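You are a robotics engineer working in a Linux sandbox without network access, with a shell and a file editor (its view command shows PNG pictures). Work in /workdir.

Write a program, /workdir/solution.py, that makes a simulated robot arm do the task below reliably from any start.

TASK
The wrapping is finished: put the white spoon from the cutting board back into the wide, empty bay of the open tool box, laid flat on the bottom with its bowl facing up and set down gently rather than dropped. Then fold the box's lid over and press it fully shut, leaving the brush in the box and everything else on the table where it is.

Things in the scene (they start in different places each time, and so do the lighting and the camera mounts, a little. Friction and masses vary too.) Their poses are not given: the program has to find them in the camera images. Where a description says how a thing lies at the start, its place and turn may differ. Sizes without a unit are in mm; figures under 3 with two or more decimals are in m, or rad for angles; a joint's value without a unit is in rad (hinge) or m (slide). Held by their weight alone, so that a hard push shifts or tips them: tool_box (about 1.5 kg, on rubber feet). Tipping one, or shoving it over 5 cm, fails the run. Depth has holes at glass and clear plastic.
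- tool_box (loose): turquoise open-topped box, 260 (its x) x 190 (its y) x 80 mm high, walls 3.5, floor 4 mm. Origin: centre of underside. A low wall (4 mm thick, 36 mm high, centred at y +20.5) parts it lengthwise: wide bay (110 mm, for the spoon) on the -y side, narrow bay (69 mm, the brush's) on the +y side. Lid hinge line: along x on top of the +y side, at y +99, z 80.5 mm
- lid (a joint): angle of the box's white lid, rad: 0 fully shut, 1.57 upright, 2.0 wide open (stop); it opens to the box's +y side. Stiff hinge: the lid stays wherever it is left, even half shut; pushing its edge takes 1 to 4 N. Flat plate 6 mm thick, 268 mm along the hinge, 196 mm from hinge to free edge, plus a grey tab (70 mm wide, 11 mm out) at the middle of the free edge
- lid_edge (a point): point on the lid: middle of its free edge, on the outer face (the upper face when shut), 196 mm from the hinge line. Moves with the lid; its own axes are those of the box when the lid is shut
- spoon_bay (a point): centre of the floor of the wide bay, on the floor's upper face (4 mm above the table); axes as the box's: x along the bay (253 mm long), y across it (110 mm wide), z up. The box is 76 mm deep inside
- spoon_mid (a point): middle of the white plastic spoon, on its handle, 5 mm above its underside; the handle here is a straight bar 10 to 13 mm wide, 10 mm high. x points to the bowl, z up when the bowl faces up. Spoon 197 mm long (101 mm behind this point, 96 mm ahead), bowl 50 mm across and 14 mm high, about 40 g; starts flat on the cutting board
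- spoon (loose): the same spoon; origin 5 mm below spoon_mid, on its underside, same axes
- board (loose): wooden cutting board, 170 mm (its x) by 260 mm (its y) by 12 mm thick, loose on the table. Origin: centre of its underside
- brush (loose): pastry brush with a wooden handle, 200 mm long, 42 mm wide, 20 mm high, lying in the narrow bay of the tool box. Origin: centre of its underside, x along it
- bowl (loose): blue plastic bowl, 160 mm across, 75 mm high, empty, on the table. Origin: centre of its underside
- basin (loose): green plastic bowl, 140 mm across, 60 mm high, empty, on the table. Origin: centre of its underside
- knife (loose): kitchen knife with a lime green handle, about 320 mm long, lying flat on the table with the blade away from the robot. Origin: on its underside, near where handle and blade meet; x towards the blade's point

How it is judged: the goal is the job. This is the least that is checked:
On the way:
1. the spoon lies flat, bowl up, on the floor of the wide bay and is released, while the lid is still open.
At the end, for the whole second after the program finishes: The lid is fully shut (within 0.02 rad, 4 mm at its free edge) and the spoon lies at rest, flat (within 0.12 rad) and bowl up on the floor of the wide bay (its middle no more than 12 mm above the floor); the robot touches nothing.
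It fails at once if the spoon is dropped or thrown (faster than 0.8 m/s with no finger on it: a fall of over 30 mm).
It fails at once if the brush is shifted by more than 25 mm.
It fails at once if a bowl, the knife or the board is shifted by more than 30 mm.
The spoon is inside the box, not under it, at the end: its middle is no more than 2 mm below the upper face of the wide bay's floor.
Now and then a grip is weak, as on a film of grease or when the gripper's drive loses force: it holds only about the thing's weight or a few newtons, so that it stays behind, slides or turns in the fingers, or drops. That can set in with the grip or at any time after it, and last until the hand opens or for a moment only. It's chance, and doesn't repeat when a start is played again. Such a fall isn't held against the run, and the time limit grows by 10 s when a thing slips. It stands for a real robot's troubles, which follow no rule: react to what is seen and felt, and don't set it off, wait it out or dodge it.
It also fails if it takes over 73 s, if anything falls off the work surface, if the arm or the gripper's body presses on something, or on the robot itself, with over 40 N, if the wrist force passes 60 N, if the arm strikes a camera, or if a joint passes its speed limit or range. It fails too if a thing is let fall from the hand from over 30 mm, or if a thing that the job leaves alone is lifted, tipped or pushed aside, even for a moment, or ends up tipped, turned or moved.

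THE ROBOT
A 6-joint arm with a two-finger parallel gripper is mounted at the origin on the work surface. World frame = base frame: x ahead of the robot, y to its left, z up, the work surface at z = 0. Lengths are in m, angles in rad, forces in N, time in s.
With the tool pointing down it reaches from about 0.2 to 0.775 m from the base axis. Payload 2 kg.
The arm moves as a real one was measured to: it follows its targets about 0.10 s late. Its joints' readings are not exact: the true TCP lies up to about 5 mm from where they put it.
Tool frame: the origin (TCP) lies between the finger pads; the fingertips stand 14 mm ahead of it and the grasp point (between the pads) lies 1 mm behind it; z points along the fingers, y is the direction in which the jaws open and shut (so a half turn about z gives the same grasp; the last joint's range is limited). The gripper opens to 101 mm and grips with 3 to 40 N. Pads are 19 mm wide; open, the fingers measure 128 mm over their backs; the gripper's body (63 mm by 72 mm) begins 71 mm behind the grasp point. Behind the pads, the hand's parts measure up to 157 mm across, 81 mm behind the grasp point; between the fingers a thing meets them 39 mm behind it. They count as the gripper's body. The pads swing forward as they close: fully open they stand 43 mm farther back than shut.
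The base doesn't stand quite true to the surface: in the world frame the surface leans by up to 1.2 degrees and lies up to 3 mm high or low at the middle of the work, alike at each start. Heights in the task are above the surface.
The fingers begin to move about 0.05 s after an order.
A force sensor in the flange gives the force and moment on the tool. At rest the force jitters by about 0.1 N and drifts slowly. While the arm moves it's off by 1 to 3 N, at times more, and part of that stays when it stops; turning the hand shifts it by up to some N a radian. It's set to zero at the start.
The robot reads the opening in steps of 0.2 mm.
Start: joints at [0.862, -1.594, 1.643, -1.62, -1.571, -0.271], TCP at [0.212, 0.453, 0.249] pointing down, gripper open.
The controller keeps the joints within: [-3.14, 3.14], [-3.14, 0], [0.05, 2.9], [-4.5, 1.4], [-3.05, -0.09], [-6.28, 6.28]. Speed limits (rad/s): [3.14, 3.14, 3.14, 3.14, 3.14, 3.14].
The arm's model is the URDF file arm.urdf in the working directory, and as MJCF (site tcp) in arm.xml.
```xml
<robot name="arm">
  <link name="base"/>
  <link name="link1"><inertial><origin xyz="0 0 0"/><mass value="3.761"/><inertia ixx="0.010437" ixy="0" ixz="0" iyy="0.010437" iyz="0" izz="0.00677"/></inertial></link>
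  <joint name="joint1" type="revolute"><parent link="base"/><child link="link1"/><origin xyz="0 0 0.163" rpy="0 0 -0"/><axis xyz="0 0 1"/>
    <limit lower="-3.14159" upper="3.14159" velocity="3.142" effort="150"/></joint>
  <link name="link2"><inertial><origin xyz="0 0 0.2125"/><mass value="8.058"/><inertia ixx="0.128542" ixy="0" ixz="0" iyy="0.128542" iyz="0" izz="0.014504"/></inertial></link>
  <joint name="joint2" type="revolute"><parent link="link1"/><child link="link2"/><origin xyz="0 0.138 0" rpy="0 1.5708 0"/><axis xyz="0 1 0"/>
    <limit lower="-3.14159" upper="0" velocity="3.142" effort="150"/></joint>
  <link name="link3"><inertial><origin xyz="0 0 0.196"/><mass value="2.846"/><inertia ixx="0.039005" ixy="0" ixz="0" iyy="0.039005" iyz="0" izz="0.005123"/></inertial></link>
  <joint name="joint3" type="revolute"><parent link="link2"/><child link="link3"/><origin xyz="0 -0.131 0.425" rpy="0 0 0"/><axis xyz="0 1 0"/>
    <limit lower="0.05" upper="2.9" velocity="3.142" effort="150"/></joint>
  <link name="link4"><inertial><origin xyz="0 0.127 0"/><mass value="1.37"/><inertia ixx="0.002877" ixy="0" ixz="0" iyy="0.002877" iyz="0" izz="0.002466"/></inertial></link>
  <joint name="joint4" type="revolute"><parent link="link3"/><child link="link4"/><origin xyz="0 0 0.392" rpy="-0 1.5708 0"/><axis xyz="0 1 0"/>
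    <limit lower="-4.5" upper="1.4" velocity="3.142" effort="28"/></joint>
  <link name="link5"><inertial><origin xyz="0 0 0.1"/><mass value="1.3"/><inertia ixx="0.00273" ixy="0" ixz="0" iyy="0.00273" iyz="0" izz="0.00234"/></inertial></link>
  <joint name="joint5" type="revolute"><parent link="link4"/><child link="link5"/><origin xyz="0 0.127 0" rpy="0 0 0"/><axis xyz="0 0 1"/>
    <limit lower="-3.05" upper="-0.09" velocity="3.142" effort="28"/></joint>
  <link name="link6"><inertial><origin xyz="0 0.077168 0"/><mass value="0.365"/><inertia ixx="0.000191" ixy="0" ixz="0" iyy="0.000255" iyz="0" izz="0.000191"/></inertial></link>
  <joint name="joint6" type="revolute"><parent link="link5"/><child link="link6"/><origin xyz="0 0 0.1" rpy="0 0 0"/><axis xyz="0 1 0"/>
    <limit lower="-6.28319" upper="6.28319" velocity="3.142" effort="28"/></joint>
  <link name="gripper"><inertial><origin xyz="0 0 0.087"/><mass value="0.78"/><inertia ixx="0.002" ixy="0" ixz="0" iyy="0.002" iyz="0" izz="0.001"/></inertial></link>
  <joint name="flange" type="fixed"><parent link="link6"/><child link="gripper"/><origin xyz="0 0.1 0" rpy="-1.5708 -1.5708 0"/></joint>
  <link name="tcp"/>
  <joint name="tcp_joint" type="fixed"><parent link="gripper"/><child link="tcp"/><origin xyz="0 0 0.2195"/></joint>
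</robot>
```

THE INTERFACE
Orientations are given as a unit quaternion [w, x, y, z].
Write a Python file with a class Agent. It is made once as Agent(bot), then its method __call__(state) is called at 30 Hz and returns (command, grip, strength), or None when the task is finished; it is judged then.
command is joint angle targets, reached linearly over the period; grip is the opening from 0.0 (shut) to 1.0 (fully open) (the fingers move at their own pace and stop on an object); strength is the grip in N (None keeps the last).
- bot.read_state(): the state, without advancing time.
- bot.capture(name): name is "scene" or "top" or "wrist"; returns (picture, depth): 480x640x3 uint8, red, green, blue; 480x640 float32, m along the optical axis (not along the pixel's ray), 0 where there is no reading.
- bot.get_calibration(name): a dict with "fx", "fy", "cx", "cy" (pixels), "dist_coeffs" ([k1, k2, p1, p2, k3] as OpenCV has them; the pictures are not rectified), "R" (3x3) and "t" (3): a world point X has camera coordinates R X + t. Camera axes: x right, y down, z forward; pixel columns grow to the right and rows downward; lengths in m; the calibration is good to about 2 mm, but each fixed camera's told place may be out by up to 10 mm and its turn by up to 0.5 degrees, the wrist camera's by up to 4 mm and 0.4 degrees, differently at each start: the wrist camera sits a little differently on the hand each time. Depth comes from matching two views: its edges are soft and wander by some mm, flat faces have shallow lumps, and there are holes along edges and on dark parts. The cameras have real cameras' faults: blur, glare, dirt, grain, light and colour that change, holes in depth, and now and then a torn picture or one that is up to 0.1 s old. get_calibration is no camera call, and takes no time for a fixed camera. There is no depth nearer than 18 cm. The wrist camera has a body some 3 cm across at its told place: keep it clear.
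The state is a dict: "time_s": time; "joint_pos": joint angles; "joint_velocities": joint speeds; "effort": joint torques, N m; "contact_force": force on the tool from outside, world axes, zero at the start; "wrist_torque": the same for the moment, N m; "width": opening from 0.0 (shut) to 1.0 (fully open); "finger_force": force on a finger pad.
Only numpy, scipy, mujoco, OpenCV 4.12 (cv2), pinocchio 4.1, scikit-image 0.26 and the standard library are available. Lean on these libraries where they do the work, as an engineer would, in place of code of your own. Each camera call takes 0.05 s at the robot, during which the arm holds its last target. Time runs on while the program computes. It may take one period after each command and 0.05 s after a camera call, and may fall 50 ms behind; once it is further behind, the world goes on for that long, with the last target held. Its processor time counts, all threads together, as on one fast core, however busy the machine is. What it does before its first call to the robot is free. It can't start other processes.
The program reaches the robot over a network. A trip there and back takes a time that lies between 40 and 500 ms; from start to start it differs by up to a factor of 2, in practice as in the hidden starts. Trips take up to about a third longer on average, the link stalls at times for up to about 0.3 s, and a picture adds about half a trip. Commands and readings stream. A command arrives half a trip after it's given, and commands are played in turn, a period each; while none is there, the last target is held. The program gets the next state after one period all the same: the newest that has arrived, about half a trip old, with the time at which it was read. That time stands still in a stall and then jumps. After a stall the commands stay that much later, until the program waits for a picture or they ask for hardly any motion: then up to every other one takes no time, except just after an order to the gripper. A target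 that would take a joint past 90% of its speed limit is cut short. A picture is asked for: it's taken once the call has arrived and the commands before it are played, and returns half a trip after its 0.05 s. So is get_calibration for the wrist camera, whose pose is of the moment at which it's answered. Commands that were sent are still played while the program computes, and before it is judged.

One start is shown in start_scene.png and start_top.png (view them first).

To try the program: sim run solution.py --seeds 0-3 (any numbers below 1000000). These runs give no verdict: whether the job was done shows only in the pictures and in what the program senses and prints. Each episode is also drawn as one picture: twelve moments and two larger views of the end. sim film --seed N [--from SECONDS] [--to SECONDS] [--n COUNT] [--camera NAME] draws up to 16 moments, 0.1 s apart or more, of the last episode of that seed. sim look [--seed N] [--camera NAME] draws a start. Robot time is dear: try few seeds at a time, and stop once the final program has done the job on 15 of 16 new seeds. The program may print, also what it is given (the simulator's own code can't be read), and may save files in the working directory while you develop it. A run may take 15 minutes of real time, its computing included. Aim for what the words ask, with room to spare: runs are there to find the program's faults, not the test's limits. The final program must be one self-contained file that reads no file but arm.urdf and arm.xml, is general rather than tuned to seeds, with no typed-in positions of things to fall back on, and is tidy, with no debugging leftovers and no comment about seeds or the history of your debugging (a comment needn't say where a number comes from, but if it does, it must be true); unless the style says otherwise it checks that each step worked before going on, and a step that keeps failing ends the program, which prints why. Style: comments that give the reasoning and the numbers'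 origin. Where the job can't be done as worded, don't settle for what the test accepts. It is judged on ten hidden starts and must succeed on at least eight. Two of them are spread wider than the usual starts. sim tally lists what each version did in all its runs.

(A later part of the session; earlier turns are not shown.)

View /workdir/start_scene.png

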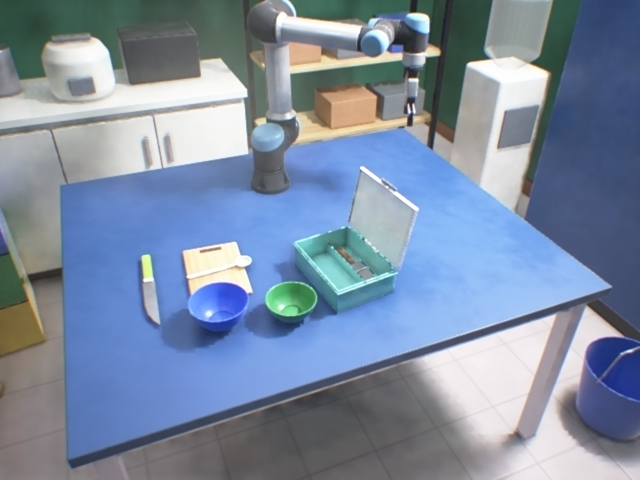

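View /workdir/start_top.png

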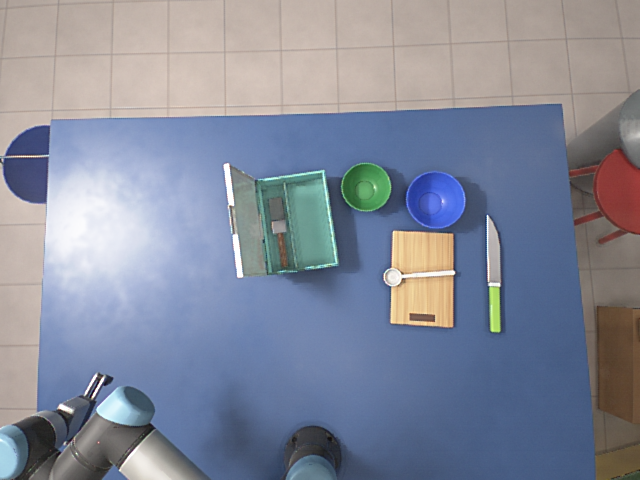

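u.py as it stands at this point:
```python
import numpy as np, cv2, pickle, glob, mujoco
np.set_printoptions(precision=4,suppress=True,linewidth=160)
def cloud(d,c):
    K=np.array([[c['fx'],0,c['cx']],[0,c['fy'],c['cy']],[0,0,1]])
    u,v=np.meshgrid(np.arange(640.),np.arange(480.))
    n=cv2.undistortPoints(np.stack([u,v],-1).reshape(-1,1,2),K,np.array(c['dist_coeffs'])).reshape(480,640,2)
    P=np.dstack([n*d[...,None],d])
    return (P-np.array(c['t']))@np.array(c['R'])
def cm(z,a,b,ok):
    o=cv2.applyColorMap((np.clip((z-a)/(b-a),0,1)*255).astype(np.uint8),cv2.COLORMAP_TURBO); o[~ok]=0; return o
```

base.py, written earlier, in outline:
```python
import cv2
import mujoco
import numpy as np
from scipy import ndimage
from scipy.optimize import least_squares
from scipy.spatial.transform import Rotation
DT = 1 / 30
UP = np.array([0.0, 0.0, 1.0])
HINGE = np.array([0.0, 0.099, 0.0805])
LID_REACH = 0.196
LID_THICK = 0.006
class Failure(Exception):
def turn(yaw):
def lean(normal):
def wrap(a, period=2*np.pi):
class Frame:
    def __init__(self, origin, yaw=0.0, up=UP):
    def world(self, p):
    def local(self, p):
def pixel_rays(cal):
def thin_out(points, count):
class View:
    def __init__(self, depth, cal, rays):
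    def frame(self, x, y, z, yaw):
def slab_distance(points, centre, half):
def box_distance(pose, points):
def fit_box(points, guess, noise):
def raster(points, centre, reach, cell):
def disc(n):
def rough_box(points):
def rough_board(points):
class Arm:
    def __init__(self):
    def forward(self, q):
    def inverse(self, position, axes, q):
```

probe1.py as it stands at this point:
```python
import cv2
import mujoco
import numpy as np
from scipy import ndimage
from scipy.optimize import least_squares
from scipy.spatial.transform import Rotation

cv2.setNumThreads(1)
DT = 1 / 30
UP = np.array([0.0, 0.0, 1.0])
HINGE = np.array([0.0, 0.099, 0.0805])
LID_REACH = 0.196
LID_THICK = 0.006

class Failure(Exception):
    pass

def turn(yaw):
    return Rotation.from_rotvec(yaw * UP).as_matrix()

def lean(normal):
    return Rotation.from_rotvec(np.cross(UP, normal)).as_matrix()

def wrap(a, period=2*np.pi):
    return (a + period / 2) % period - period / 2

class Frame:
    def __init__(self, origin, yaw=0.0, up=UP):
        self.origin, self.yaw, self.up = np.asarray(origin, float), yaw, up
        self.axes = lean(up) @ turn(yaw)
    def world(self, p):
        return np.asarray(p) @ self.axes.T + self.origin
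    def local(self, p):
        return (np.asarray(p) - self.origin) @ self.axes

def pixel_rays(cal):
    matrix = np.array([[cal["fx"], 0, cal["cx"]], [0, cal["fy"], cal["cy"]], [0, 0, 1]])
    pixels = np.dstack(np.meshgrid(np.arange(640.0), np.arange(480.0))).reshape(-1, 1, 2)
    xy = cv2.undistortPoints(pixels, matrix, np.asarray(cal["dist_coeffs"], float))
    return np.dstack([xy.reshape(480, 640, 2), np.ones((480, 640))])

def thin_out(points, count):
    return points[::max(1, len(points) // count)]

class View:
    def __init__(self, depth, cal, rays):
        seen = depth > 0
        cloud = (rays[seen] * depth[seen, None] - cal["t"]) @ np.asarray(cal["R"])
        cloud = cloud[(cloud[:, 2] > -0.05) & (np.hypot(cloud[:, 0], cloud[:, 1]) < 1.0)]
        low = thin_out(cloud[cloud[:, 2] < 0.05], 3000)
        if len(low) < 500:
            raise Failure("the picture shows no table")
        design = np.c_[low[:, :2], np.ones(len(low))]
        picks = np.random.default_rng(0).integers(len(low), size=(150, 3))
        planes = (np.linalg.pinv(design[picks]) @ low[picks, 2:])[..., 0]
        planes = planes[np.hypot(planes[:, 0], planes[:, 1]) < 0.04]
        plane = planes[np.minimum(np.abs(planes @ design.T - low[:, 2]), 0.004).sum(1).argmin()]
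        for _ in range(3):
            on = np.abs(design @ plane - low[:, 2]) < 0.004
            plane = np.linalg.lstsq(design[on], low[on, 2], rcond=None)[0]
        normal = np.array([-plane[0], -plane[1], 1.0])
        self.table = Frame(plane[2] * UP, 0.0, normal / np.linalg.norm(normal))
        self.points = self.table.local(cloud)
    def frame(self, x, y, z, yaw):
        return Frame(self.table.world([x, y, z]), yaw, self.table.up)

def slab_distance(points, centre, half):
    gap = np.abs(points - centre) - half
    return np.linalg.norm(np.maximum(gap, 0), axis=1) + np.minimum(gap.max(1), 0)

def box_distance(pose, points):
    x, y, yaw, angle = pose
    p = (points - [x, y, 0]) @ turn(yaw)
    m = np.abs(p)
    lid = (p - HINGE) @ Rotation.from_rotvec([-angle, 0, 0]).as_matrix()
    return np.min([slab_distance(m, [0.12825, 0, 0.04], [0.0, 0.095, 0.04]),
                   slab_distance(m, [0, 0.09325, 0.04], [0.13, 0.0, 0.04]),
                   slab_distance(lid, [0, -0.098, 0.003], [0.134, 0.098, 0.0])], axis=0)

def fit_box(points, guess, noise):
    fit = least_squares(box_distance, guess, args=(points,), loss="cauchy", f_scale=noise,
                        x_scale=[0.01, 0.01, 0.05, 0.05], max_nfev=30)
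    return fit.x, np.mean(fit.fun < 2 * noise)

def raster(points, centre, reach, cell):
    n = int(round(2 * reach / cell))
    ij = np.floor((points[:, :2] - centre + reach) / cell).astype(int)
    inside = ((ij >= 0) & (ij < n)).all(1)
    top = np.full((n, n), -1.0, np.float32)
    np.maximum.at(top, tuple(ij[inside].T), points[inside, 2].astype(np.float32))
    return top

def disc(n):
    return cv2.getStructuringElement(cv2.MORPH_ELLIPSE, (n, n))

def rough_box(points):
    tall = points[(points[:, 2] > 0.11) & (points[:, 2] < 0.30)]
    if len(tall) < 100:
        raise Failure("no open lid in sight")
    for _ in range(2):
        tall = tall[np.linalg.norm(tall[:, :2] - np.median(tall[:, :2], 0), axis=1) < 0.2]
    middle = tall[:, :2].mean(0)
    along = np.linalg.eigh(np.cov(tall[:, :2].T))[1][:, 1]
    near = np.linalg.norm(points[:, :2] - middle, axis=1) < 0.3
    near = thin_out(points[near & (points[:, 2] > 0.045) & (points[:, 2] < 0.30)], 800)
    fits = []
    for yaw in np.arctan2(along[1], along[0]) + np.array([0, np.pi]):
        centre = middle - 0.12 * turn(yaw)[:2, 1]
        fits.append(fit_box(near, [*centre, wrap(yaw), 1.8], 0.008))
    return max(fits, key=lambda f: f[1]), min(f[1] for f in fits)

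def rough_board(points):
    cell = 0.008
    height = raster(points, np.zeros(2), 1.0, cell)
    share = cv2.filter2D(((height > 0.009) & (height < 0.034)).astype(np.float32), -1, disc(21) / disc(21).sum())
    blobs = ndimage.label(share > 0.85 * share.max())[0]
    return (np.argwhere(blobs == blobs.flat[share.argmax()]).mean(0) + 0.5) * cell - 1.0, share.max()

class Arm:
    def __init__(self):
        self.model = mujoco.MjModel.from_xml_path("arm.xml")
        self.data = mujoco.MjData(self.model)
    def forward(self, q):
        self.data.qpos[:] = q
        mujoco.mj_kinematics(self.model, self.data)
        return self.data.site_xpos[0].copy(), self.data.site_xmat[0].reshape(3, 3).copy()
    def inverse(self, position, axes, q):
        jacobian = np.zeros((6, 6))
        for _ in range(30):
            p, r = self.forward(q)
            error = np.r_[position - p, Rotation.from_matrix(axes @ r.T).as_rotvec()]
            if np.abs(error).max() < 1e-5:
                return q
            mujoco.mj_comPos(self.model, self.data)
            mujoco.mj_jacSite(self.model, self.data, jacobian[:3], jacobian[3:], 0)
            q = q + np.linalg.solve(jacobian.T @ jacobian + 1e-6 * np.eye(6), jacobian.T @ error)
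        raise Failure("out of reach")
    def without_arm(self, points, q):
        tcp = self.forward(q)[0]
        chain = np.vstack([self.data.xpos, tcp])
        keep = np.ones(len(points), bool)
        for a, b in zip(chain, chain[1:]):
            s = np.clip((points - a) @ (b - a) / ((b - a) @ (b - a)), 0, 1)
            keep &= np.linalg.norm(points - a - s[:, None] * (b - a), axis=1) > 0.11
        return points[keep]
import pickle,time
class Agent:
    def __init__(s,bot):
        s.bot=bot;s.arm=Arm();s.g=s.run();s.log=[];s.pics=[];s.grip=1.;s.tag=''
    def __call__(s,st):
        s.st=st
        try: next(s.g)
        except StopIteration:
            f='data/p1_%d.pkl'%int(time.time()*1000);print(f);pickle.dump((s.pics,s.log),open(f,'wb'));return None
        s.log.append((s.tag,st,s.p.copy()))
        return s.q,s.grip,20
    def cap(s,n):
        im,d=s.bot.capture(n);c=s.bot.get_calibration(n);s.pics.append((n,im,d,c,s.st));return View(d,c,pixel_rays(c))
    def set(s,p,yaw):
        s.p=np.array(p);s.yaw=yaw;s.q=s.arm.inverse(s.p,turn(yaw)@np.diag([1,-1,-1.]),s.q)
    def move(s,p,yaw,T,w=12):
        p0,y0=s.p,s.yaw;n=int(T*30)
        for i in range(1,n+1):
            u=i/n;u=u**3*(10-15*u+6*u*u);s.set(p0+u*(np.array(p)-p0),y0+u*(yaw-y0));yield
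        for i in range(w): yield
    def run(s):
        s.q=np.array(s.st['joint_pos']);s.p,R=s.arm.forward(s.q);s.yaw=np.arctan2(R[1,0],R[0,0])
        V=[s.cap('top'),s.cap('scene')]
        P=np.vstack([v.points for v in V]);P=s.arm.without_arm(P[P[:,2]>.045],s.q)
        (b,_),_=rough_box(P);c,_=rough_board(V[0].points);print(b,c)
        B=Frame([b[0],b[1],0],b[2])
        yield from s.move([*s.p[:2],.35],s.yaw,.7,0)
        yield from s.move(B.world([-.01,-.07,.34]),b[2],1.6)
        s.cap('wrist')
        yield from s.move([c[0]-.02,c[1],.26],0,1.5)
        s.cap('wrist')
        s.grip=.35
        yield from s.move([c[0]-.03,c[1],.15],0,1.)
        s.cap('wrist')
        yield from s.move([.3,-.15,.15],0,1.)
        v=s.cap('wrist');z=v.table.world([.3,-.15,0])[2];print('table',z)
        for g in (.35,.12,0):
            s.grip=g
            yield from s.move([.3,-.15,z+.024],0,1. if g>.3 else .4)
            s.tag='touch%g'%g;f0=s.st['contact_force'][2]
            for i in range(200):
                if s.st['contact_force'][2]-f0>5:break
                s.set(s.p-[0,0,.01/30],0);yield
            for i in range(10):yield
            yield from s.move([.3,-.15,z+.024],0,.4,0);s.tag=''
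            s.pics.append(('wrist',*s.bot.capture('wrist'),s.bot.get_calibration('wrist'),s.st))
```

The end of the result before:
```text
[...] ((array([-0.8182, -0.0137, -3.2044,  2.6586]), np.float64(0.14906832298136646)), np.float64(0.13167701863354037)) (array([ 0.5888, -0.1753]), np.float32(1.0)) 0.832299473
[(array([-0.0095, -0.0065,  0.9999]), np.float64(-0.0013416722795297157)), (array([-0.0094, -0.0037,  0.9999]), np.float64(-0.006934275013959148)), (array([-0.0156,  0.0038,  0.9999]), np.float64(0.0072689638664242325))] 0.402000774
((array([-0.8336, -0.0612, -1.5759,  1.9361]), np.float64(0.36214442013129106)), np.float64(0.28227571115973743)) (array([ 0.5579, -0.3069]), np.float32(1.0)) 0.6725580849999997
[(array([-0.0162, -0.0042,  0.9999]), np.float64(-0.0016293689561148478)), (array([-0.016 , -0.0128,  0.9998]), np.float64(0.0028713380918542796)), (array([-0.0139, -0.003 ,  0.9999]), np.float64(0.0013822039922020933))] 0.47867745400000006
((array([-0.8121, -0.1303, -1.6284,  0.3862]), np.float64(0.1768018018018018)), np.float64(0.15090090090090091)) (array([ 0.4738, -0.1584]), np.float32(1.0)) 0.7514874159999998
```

```bash
cd /workdir; sed -i 's/(cloud\[:, 2\] > -0.05) \& /(cloud[:, 2] > -0.05) \& (cloud[:, 0] > 0) \& /' base.py probe1.py
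python3 -c "
from u import *; from base import *; import time
A=Arm()
for f in sorted(glob.glob('data/p0*')):
    o=pickle.load(open(f,'rb'));t=time.process_time()
    V=[View(o[n][0][1],o[n][0][2],pixel_rays(o[n][0][2])) for n in ['top','scene']]
    P=np.vstack([v.points for v in V[:2]]);P=A.without_arm(P[P[:,2]>.045],o['state']['joint_pos'])
    print(rough_box(P),rough_board(V[0].points),time.process_time()-t)
"
```

```text
((array([ 0.5528,  0.1635, -0.1224,  1.7141]), np.float64(0.9720534629404617)), np.float64(0.7800729040097205)) (array([ 0.5883, -0.1753]), np.float32(1.0)) 0.5155009560000001
((array([ 0.4218,  0.0992, -0.1921,  1.8858]), np.float64(0.9687123947051745)), np.float64(0.8062575210589651)) (array([ 0.5584, -0.3072]), np.float32(1.0)) 0.5698842619999998
((array([0.5986, 0.1986, 0.1037, 1.6009]), np.float64(0.9590643274853801)), np.float64(0.7555555555555555)) (array([ 0.4742, -0.1592]), np.float32(1.0)) 0.5525997399999998
```

```bash
cd /workdir; sim run probe1.py --seeds 10-11; python3 -c "
from u import *; from base import *
rows=[]
for f in sorted(glob.glob('data/p1*')):
    pics,log=pickle.load(open(f,'rb'))
    a=[];b=[]
    for n,im,d,c,st in pics[2:5]:
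        v=View(d,c,pixel_rays(c));print(v.table.up,v.table.world([.5,0,0]))
        a.append(im[...,::-1]);b.append(cm(v.table.local(cloud(d,c))[...,2],-.005,.09 if not b else .035,d>0))
    rows+=[np.hstack(a),np.hstack(b)]
cv2.imwrite('m.png',np.vstack(rows))
"
```

View /workdir/m.png

```text
seed 10: stopped at 14.23 s: the force at the wrist passed 60 N (14.23 s, 0.14 s of it while the program computed)
  peaks (forces smoothed over 0.04 s; joint_speed as a share of its limit): {'wrist_N': 63.83, 'joint_speed': 0.38}
  printed:
    [ 0.5525244   0.16414405 -0.11986197  1.7117116 ] [ 0.58831285 -0.17526257]
    table -0.006018871340001129
seed 11: stopped at 12.02 s: the force at the wrist passed 60 N (12.02 s, 0.22 s of it while the program computed)
  peaks (forces smoothed over 0.04 s; joint_speed as a share of its limit): {'wrist_N': 61.55, 'joint_speed': 0.46}
  printed:
    [ 0.42229139  0.09952916 -0.18899455  1.88344091] [ 0.55841206 -0.30723618]
    table -0.0017493517614052515
seed 10 drawn, picture: /workdir/pics/film_5_10.png
seed 11 drawn, picture: /workdir/pics/film_5_11.png
2 run
Traceback (most recent call last):
  File "<string>", line 11, in <module>
    cv2.imwrite('m.png',np.vstack(rows))
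                        ~~~~~~~~~^^^^^^
ValueError: need at least one array to concatenate
```

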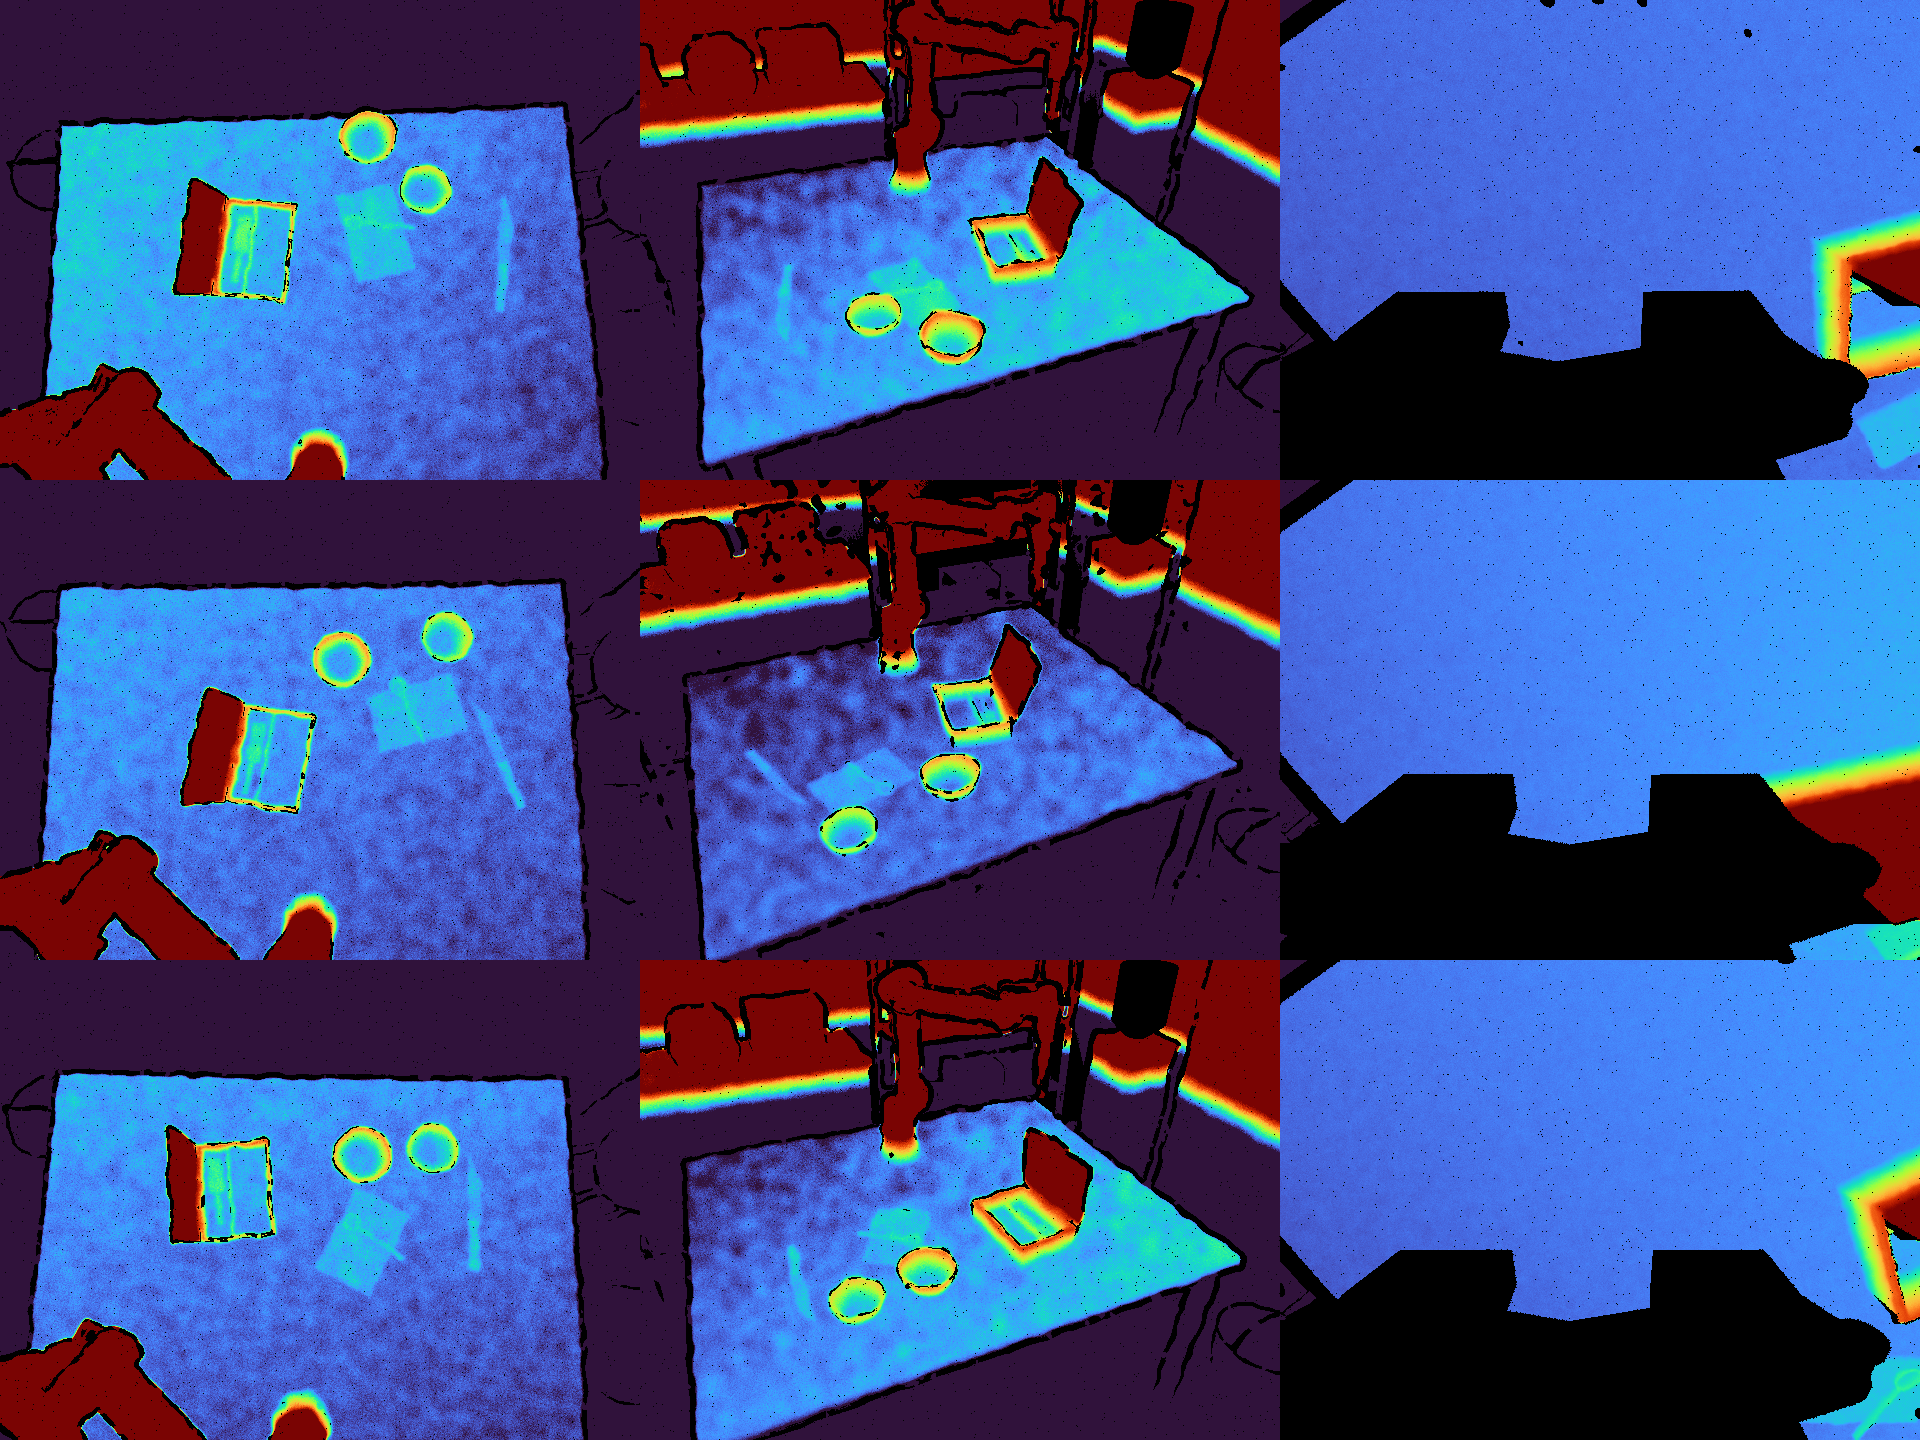

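```bash
cd /workdir; python3 - <<'E'
s=open('probe1.py').read()
s=s.replace("s.tag=''\n    def __call__","s.tag='';s.f='data/p1_%d.pkl'%int(time.time()*1000);print(s.f)\n    def __call__")
s=s.replace("f='data/p1_%d.pkl'%int(time.time()*1000);print(f);pickle.dump((s.pics,s.log),open(f,'wb'))","pickle.dump((s.pics,s.log),open(s.f,'wb'))")
s=s.replace("            s.grip=g\n","            s.grip=g;pickle.dump((s.pics,s.log),open(s.f,'wb'))\n").replace(".01/30",".004/30").replace("f0>5","f0>3")
open('probe1.py','w').write(s)
E
sim run probe1.py --seeds 11; python3 -c "
from u import *; from base import *
rows=[];A=Arm()
for f in sorted(glob.glob('data/p1*')):
    pics,log=pickle.load(open(f,'rb'))
    a=[];b=[]
    for n,im,d,c,st in pics[2:5]:
        v=View(d,c,pixel_rays(c));print(v.table.up,v.table.world([.5,0,0]))
        a.append(im[...,::-1]);b.append(cm(v.table.local(cloud(d,c))[...,2],-.005,.09 if not b else .035,d>0))
    rows+=[np.hstack(a),np.hstack(b)]
    for tag in ['touch0.35','touch0.12','touch0']:
        L=[l for l in log if l[0]==tag]
        for t,st,p in L[:-34:6]+L[-34:-6]: print(t,'%.3f cmd %.2f z %.2f w %.1f'%(st['time_s'],p[2]*1e3,A.forward(st['joint_pos'])[0][2]*1e3,st['width']*101),st['contact_force'].round(1),round(st['finger_force'],1))
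cv2.imwrite('m.png',np.vstack(rows))
"
```

View /workdir/m.png

```text
seed 11: ran (27.28 s, 0.34 s of it while the program computed)
  peaks (forces smoothed over 0.04 s; joint_speed as a share of its limit): {'wrist_N': 32.04, 'joint_speed': 0.46}
  printed:
    data/p1_1799215882979.pkl
    [ 0.42250657  0.09880552 -0.18770196  1.88676012] [ 0.55841206 -0.30723618]
    table -0.0017483268460934363
seed 11 drawn, picture: /workdir/pics/film_6_11.png
1 run
[-0.0059 -0.0022  1.    ] [ 0.5    -0.      0.0031]
[-0.007  -0.0042  1.    ] [ 0.5    -0.      0.0021]
[-0.0072 -0.0042  1.    ] [ 0.5    -0.      0.0012]
touch0.35 10.175 cmd 22.12 z 22.25 w 35.3 [-2.3  1.1  1.3] 0.0
touch0.35 10.375 cmd 21.32 z 22.02 w 35.3 [-2.   1.3  0.7] 0.0
touch0.35 10.575 cmd 20.52 z 21.23 w 35.3 [-1.7  1.2  0.4] 0.0
touch0.35 10.775 cmd 19.72 z 20.44 w 35.3 [-1.6  0.8  0.3] 0.0
touch0.35 10.975 cmd 18.92 z 19.63 w 35.3 [-1.1  0.5  0.5] 0.0
touch0.35 11.175 cmd 18.12 z 18.85 w 35.3 [-1.4  0.8  0.5] 0.0
touch0.35 11.375 cmd 17.32 z 18.03 w 35.3 [-0.9  0.6  0.9] 0.0
touch0.35 11.575 cmd 16.52 z 17.24 w 35.3 [-0.8  0.3  0.1] 0.0
touch0.35 11.775 cmd 15.72 z 16.44 w 35.3 [-0.7  0.6  0.8] 0.0
touch0.35 11.975 cmd 14.92 z 15.64 w 35.3 [-0.9  0.5  0.9] 0.0
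touch0.35 12.175 cmd 14.12 z 14.84 w 35.3 [-1.1  0.9  0.9] 0.0
touch0.35 12.375 cmd 13.32 z 14.04 w 35.3 [-0.8  0.7  0.6] 0.0
touch0.35 12.575 cmd 12.52 z 13.25 w 35.3 [-0.8  0.7  0.6] 0.0
touch0.35 12.775 cmd 11.72 z 12.44 w 35.3 [-1.1  0.6  0.1] 0.0
touch0.35 12.975 cmd 10.92 z 11.63 w 35.3 [-1.   1.3  0.2] 0.0
touch0.35 13.167 cmd 10.12 z 10.88 w 35.3 [-1.   1.2  0.6] 0.0
touch0.35 13.375 cmd 9.32 z 10.02 w 35.3 [-1.2  1.   0.2] 0.0
touch0.35 13.575 cmd 8.52 z 9.23 w 35.3 [-1.3  1.   0.1] 0.0
touch0.35 13.775 cmd 7.72 z 8.45 w 35.3 [-1.4  1.1  0.2] 0.0
touch0.35 13.975 cmd 6.92 z 7.63 w 35.3 [-0.9  1.   0.1] 0.0
touch0.35 14.175 cmd 6.12 z 6.82 w 35.3 [-1.3  1.   0.5] 0.0
touch0.35 14.208 cmd 5.99 z 6.70 w 35.3 [-1.5  1.1  0.5] 0.0
touch0.35 14.242 cmd 5.85 z 6.57 w 35.3 [-1.2  1.3  0.8] 0.0
touch0.35 14.275 cmd 5.72 z 6.43 w 35.3 [-1.1  1.3  0.7] 0.0
touch0.35 14.308 cmd 5.59 z 6.30 w 35.3 [-1.3  1.4  0.3] 0.0
touch0.35 14.342 cmd 5.45 z 6.18 w 35.3 [-1.5  1.6  0.6] 0.0
touch0.35 14.375 cmd 5.32 z 6.05 w 35.3 [-1.6  1.1  0.5] 0.0
touch0.35 14.408 cmd 5.19 z 5.90 w 35.3 [-1.8  1.1  0.7] 0.0
touch0.35 14.442 cmd 5.05 z 5.78 w 35.3 [-1.5  1.   0.6] 0.0
touch0.35 14.475 cmd 4.92 z 5.64 w 35.3 [-1.3  1.2  0.8] 0.0
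touch0.35 14.508 cmd 4.79 z 5.48 w 35.3 [-1.3  0.7  1. ] 0.0
touch0.35 14.542 cmd 4.65 z 5.38 w 35.3 [-1.8  0.9  3.3] 1.4
touch0.35 14.575 cmd 4.65 z 5.31 w 35.3 [-4.2  2.3 10.3] 4.7
touch0.35 14.608 cmd 4.65 z 5.26 w 35.5 [-6.2  4.4 15.6] 7.4
touch0.35 14.642 cmd 4.65 z 5.20 w 35.5 [-7.6  5.3 21.1] 10.1
touch0.35 14.667 cmd 4.65 z 5.19 w 35.5 [-9.   6.1 24.9] 12.0
touch0.35 14.708 cmd 4.65 z 5.15 w 35.5 [-10.4   6.9  28.1] 13.6
touch0.35 14.742 cmd 4.65 z 5.15 w 35.5 [-10.6   7.3  28.8] 13.9
touch0.35 14.775 cmd 4.65 z 5.15 w 35.5 [-10.5   7.3  28.9] 14.0
touch0.35 14.808 cmd 4.65 z 5.17 w 35.7 [-10.7   7.3  29. ] 14.0
touch0.35 14.833 cmd 4.65 z 5.16 w 35.7 [-10.7   7.4  29.1] 14.0
touch0.35 14.875 cmd 4.65 z 5.16 w 35.7 [-10.5   7.4  29.1] 14.0
touch0.35 14.900 cmd 4.74 z 5.15 w 35.7 [-10.5   7.5  29.4] 13.9
touch0.35 14.942 cmd 5.28 z 5.15 w 35.7 [-10.7   7.4  29.2] 13.9
touch0.35 14.975 cmd 6.47 z 5.15 w 35.7 [-10.3   7.3  28.9] 13.9
touch0.35 15.008 cmd 8.35 z 5.15 w 35.7 [-10.5   7.3  28.8] 13.7
touch0.35 15.042 cmd 10.75 z 5.20 w 35.5 [-9.2  5.9 24.1] 11.6
touch0.35 15.075 cmd 13.45 z 5.30 w 35.5 [-4.5  3.   9.3] 4.0
touch0.12 16.300 cmd 22.12 z 22.26 w 12.1 [-1.2  0.9 -0.2] 0.0
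touch0.12 16.500 cmd 21.32 z 22.01 w 12.1 [-1.2  0.7  0.2] 0.0
touch0.12 16.700 cmd 20.52 z 21.23 w 12.1 [-1.4  1.   0.4] 0.0
touch0.12 16.900 cmd 19.72 z 20.45 w 12.1 [-1.4  1.4  0.3] 0.0
touch0.12 17.100 cmd 18.92 z 19.64 w 12.1 [-1.6  0.8  0.1] 0.0
touch0.12 17.300 cmd 18.12 z 18.83 w 12.1 [-1.8  0.5  0.2] 0.0
touch0.12 17.500 cmd 17.32 z 18.04 w 12.1 [-1.4  0.5 -0.3] 0.0
touch0.12 17.700 cmd 16.52 z 17.22 w 12.1 [-0.6  0.3 -0.1] 0.0
touch0.12 17.900 cmd 15.72 z 16.44 w 12.1 [-1.   0.6  0.7] 0.0
touch0.12 18.100 cmd 14.92 z 15.63 w 12.1 [-1.   0.6  0.1] 0.0
touch0.12 18.300 cmd 14.12 z 14.83 w 12.1 [-0.8  0.6  0. ] 0.0
touch0.12 18.500 cmd 13.32 z 14.04 w 12.1 [-0.8  0.7  0.3] 0.0
touch0.12 18.700 cmd 12.52 z 13.24 w 12.1 [-0.7  0.7  0.1] 0.0
touch0.12 18.900 cmd 11.72 z 12.45 w 12.1 [-1.2  1.1  0.9] 0.0
touch0.12 19.100 cmd 10.92 z 11.63 w 12.1 [-1.2  0.9  0.4] 0.0
touch0.12 19.300 cmd 10.12 z 10.84 w 12.1 [-0.7  1.4  0.8] 0.0
touch0.12 19.467 cmd 9.45 z 10.19 w 12.1 [-1.2  1.7  0.5] 0.0
touch0.12 19.500 cmd 9.32 z 10.04 w 12.1 [-0.9  1.4  0.5] 0.0
touch0.12 19.533 cmd 9.19 z 9.91 w 12.1 [-1.   1.1  1. ] 0.0
touch0.12 19.567 cmd 9.05 z 9.78 w 12.1 [-1.3  1.2  0.6] 0.0
touch0.12 19.600 cmd 8.92 z 9.64 w 12.1 [-1.1  1.3  0.7] 0.0
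touch0.12 19.633 cmd 8.79 z 9.50 w 12.1 [-0.8  1.1  0.5] 0.0
touch0.12 19.667 cmd 8.65 z 9.36 w 12.1 [-1.   1.2  0.6] 0.0
touch0.12 19.692 cmd 8.52 z 9.27 w 12.1 [-0.6  1.   0.5] 0.0
touch0.12 19.733 cmd 8.39 z 9.09 w 12.1 [-1.   0.6  0.4] 0.0
touch0.12 19.767 cmd 8.25 z 8.98 w 12.1 [-0.8  1.   0.5] 0.0
touch0.12 19.800 cmd 8.12 z 8.84 w 12.1 [-0.8  0.6  0.4] 0.0
touch0.12 19.833 cmd 7.99 z 8.70 w 12.1 [-1.2  0.6  0.5] 0.0
touch0.12 19.867 cmd 7.99 z 8.58 w 12.1 [-2.   1.3  4.3] 1.9
touch0.12 19.900 cmd 7.99 z 8.52 w 12.3 [-4.3  2.6 11.3] 5.4
touch0.12 19.933 cmd 7.99 z 8.48 w 12.3 [-6.2  4.5 16.8] 8.1
touch0.12 19.967 cmd 7.99 z 8.46 w 12.3 [-7.8  5.7 21.6] 10.7
touch0.12 20.000 cmd 7.99 z 8.45 w 12.3 [-8.8  6.4 23.9] 11.8
touch0.12 20.033 cmd 7.99 z 8.44 w 12.3 [-8.9  6.4 24.5] 12.1
touch0.12 20.067 cmd 7.99 z 8.41 w 12.3 [-9.2  6.4 24.8] 12.2
touch0.12 20.100 cmd 7.99 z 8.44 w 12.3 [-9.1  6.7 24.7] 12.1
touch0.12 20.133 cmd 7.99 z 8.44 w 12.3 [-8.8  6.6 24.7] 12.1
touch0.12 20.167 cmd 7.99 z 8.44 w 12.3 [-9.2  6.7 24.6] 12.1
touch0.12 20.200 cmd 8.06 z 8.43 w 12.3 [-8.9  6.6 24.8] 12.1
touch0.12 20.233 cmd 8.49 z 8.45 w 12.3 [-9.   6.7 24.6] 12.1
touch0.12 20.267 cmd 9.46 z 8.45 w 12.3 [-8.9  6.7 24.6] 12.1
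touch0.12 20.300 cmd 10.98 z 8.44 w 12.3 [-9.   6.6 24.1] 11.9
touch0.12 20.333 cmd 12.93 z 8.47 w 12.3 [-8.   5.6 20.7] 10.2
touch0.12 20.367 cmd 15.12 z 8.55 w 12.3 [-4.1  2.7  8.2] 3.9
touch0 21.600 cmd 22.12 z 22.24 w -0.0 [-1.9  1.   0.3] 0.0
touch0 21.800 cmd 21.32 z 22.03 w -0.0 [-1.6  1.   0.3] 0.0
touch0 22.000 cmd 20.52 z 21.24 w -0.0 [-2.2  1.5  0.7] 0.0
touch0 22.200 cmd 19.72 z 20.45 w -0.0 [-1.3  1.   0.9] 0.0
touch0 22.400 cmd 18.92 z 19.64 w -0.0 [-1.1  1.   0.3] 0.0
touch0 22.592 cmd 18.12 z 18.88 w -0.0 [-1.   1.1  0.4] 0.0
touch0 22.800 cmd 17.32 z 18.04 w -0.0 [-0.8  1.   0.7] 0.0
touch0 23.000 cmd 16.52 z 17.23 w -0.0 [-1.3  0.8  0.7] 0.0
touch0 23.200 cmd 15.72 z 16.44 w -0.0 [-1.2  0.3  0.6] 0.0
touch0 23.400 cmd 14.92 z 15.64 w -0.0 [-1.2  1.2  0.4] 0.0
touch0 23.600 cmd 14.12 z 14.84 w -0.0 [-1.4  1.   0.5] 0.0
touch0 23.800 cmd 13.32 z 14.05 w -0.0 [-1.8  1.3  0.4] 0.0
touch0 24.000 cmd 12.52 z 13.25 w -0.0 [-1.6  1.2  0.2] 0.0
touch0 24.200 cmd 11.72 z 12.44 w -0.0 [-1.5  1.2  0.2] 0.0
touch0 24.400 cmd 10.92 z 11.64 w -0.0 [-1.5  1.4  0.7] 0.0
touch0 24.600 cmd 10.12 z 10.84 w -0.0 [-1.4  1.1  0.7] 0.0
touch0 24.625 cmd 9.99 z 10.72 w -0.0 [-1.8  0.8  0.6] 0.0
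touch0 24.667 cmd 9.85 z 10.58 w -0.0 [-2.2  0.8  0.6] 0.0
touch0 24.700 cmd 9.72 z 10.44 w -0.0 [-2.2  0.8  0.6] 0.0
touch0 24.733 cmd 9.59 z 10.30 w -0.0 [-2.2  0.8  0.4] 0.0
touch0 24.767 cmd 9.45 z 10.18 w -0.0 [-2.   0.8  0.7] 0.0
touch0 24.800 cmd 9.32 z 10.04 w -0.0 [-2.   0.7  0.4] 0.0
touch0 24.833 cmd 9.19 z 9.90 w -0.0 [-1.9  0.4  0.2] 0.0
touch0 24.867 cmd 9.05 z 9.77 w -0.0 [-1.9  0.3  0.2] 0.0
touch0 24.900 cmd 8.92 z 9.65 w -0.0 [-1.7  0.7 -0.1] 0.0
touch0 24.933 cmd 8.79 z 9.49 w -0.0 [-1.4  0.2  0.2] 0.0
touch0 24.967 cmd 8.65 z 9.38 w -0.0 [-1.5  0.5  0.2] 0.0
touch0 25.000 cmd 8.52 z 9.25 w 0.0 [-2.2  1.   2.3] 1.1
touch0 25.033 cmd 8.52 z 9.18 w 0.0 [-4.1  2.9  9.4] 4.8
touch0 25.067 cmd 8.52 z 9.13 w 0.0 [-5.9  4.7 15.4] 7.8
touch0 25.100 cmd 8.52 z 9.08 w 0.0 [-8.1  6.3 21.3] 10.7
touch0 25.125 cmd 8.52 z 9.08 w 0.2 [-9.4  7.2 25.7] 12.9
touch0 25.167 cmd 8.52 z 9.07 w 0.2 [-10.7   8.3  28.9] 14.4
touch0 25.200 cmd 8.52 z 9.05 w 0.2 [-10.9   8.6  29.3] 14.7
touch0 25.233 cmd 8.52 z 9.07 w 0.2 [-11.1   8.7  29.5] 14.8
touch0 25.267 cmd 8.52 z 9.06 w 0.2 [-11.2   8.2  29.5] 14.8
touch0 25.292 cmd 8.52 z 9.05 w 0.2 [-11.2   8.8  29.2] 14.7
touch0 25.333 cmd 8.52 z 9.07 w 0.2 [-11.1   8.5  29.4] 14.7
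touch0 25.367 cmd 8.59 z 9.05 w 0.2 [-11.3   8.6  29.2] 14.7
touch0 25.400 cmd 9.01 z 9.06 w 0.2 [-11.2   8.5  29.3] 14.7
touch0 25.433 cmd 9.94 z 9.07 w 0.2 [-11.    8.5  29.3] 14.7
touch0 25.467 cmd 11.40 z 9.07 w 0.2 [-11.3   8.5  29. ] 14.5
touch0 25.500 cmd 13.28 z 9.10 w 0.2 [-10.4   7.5  25.5] 12.7
touch0 25.533 cmd 15.39 z 9.17 w 0.2 [-6.4  3.3 12. ] 6.0
```

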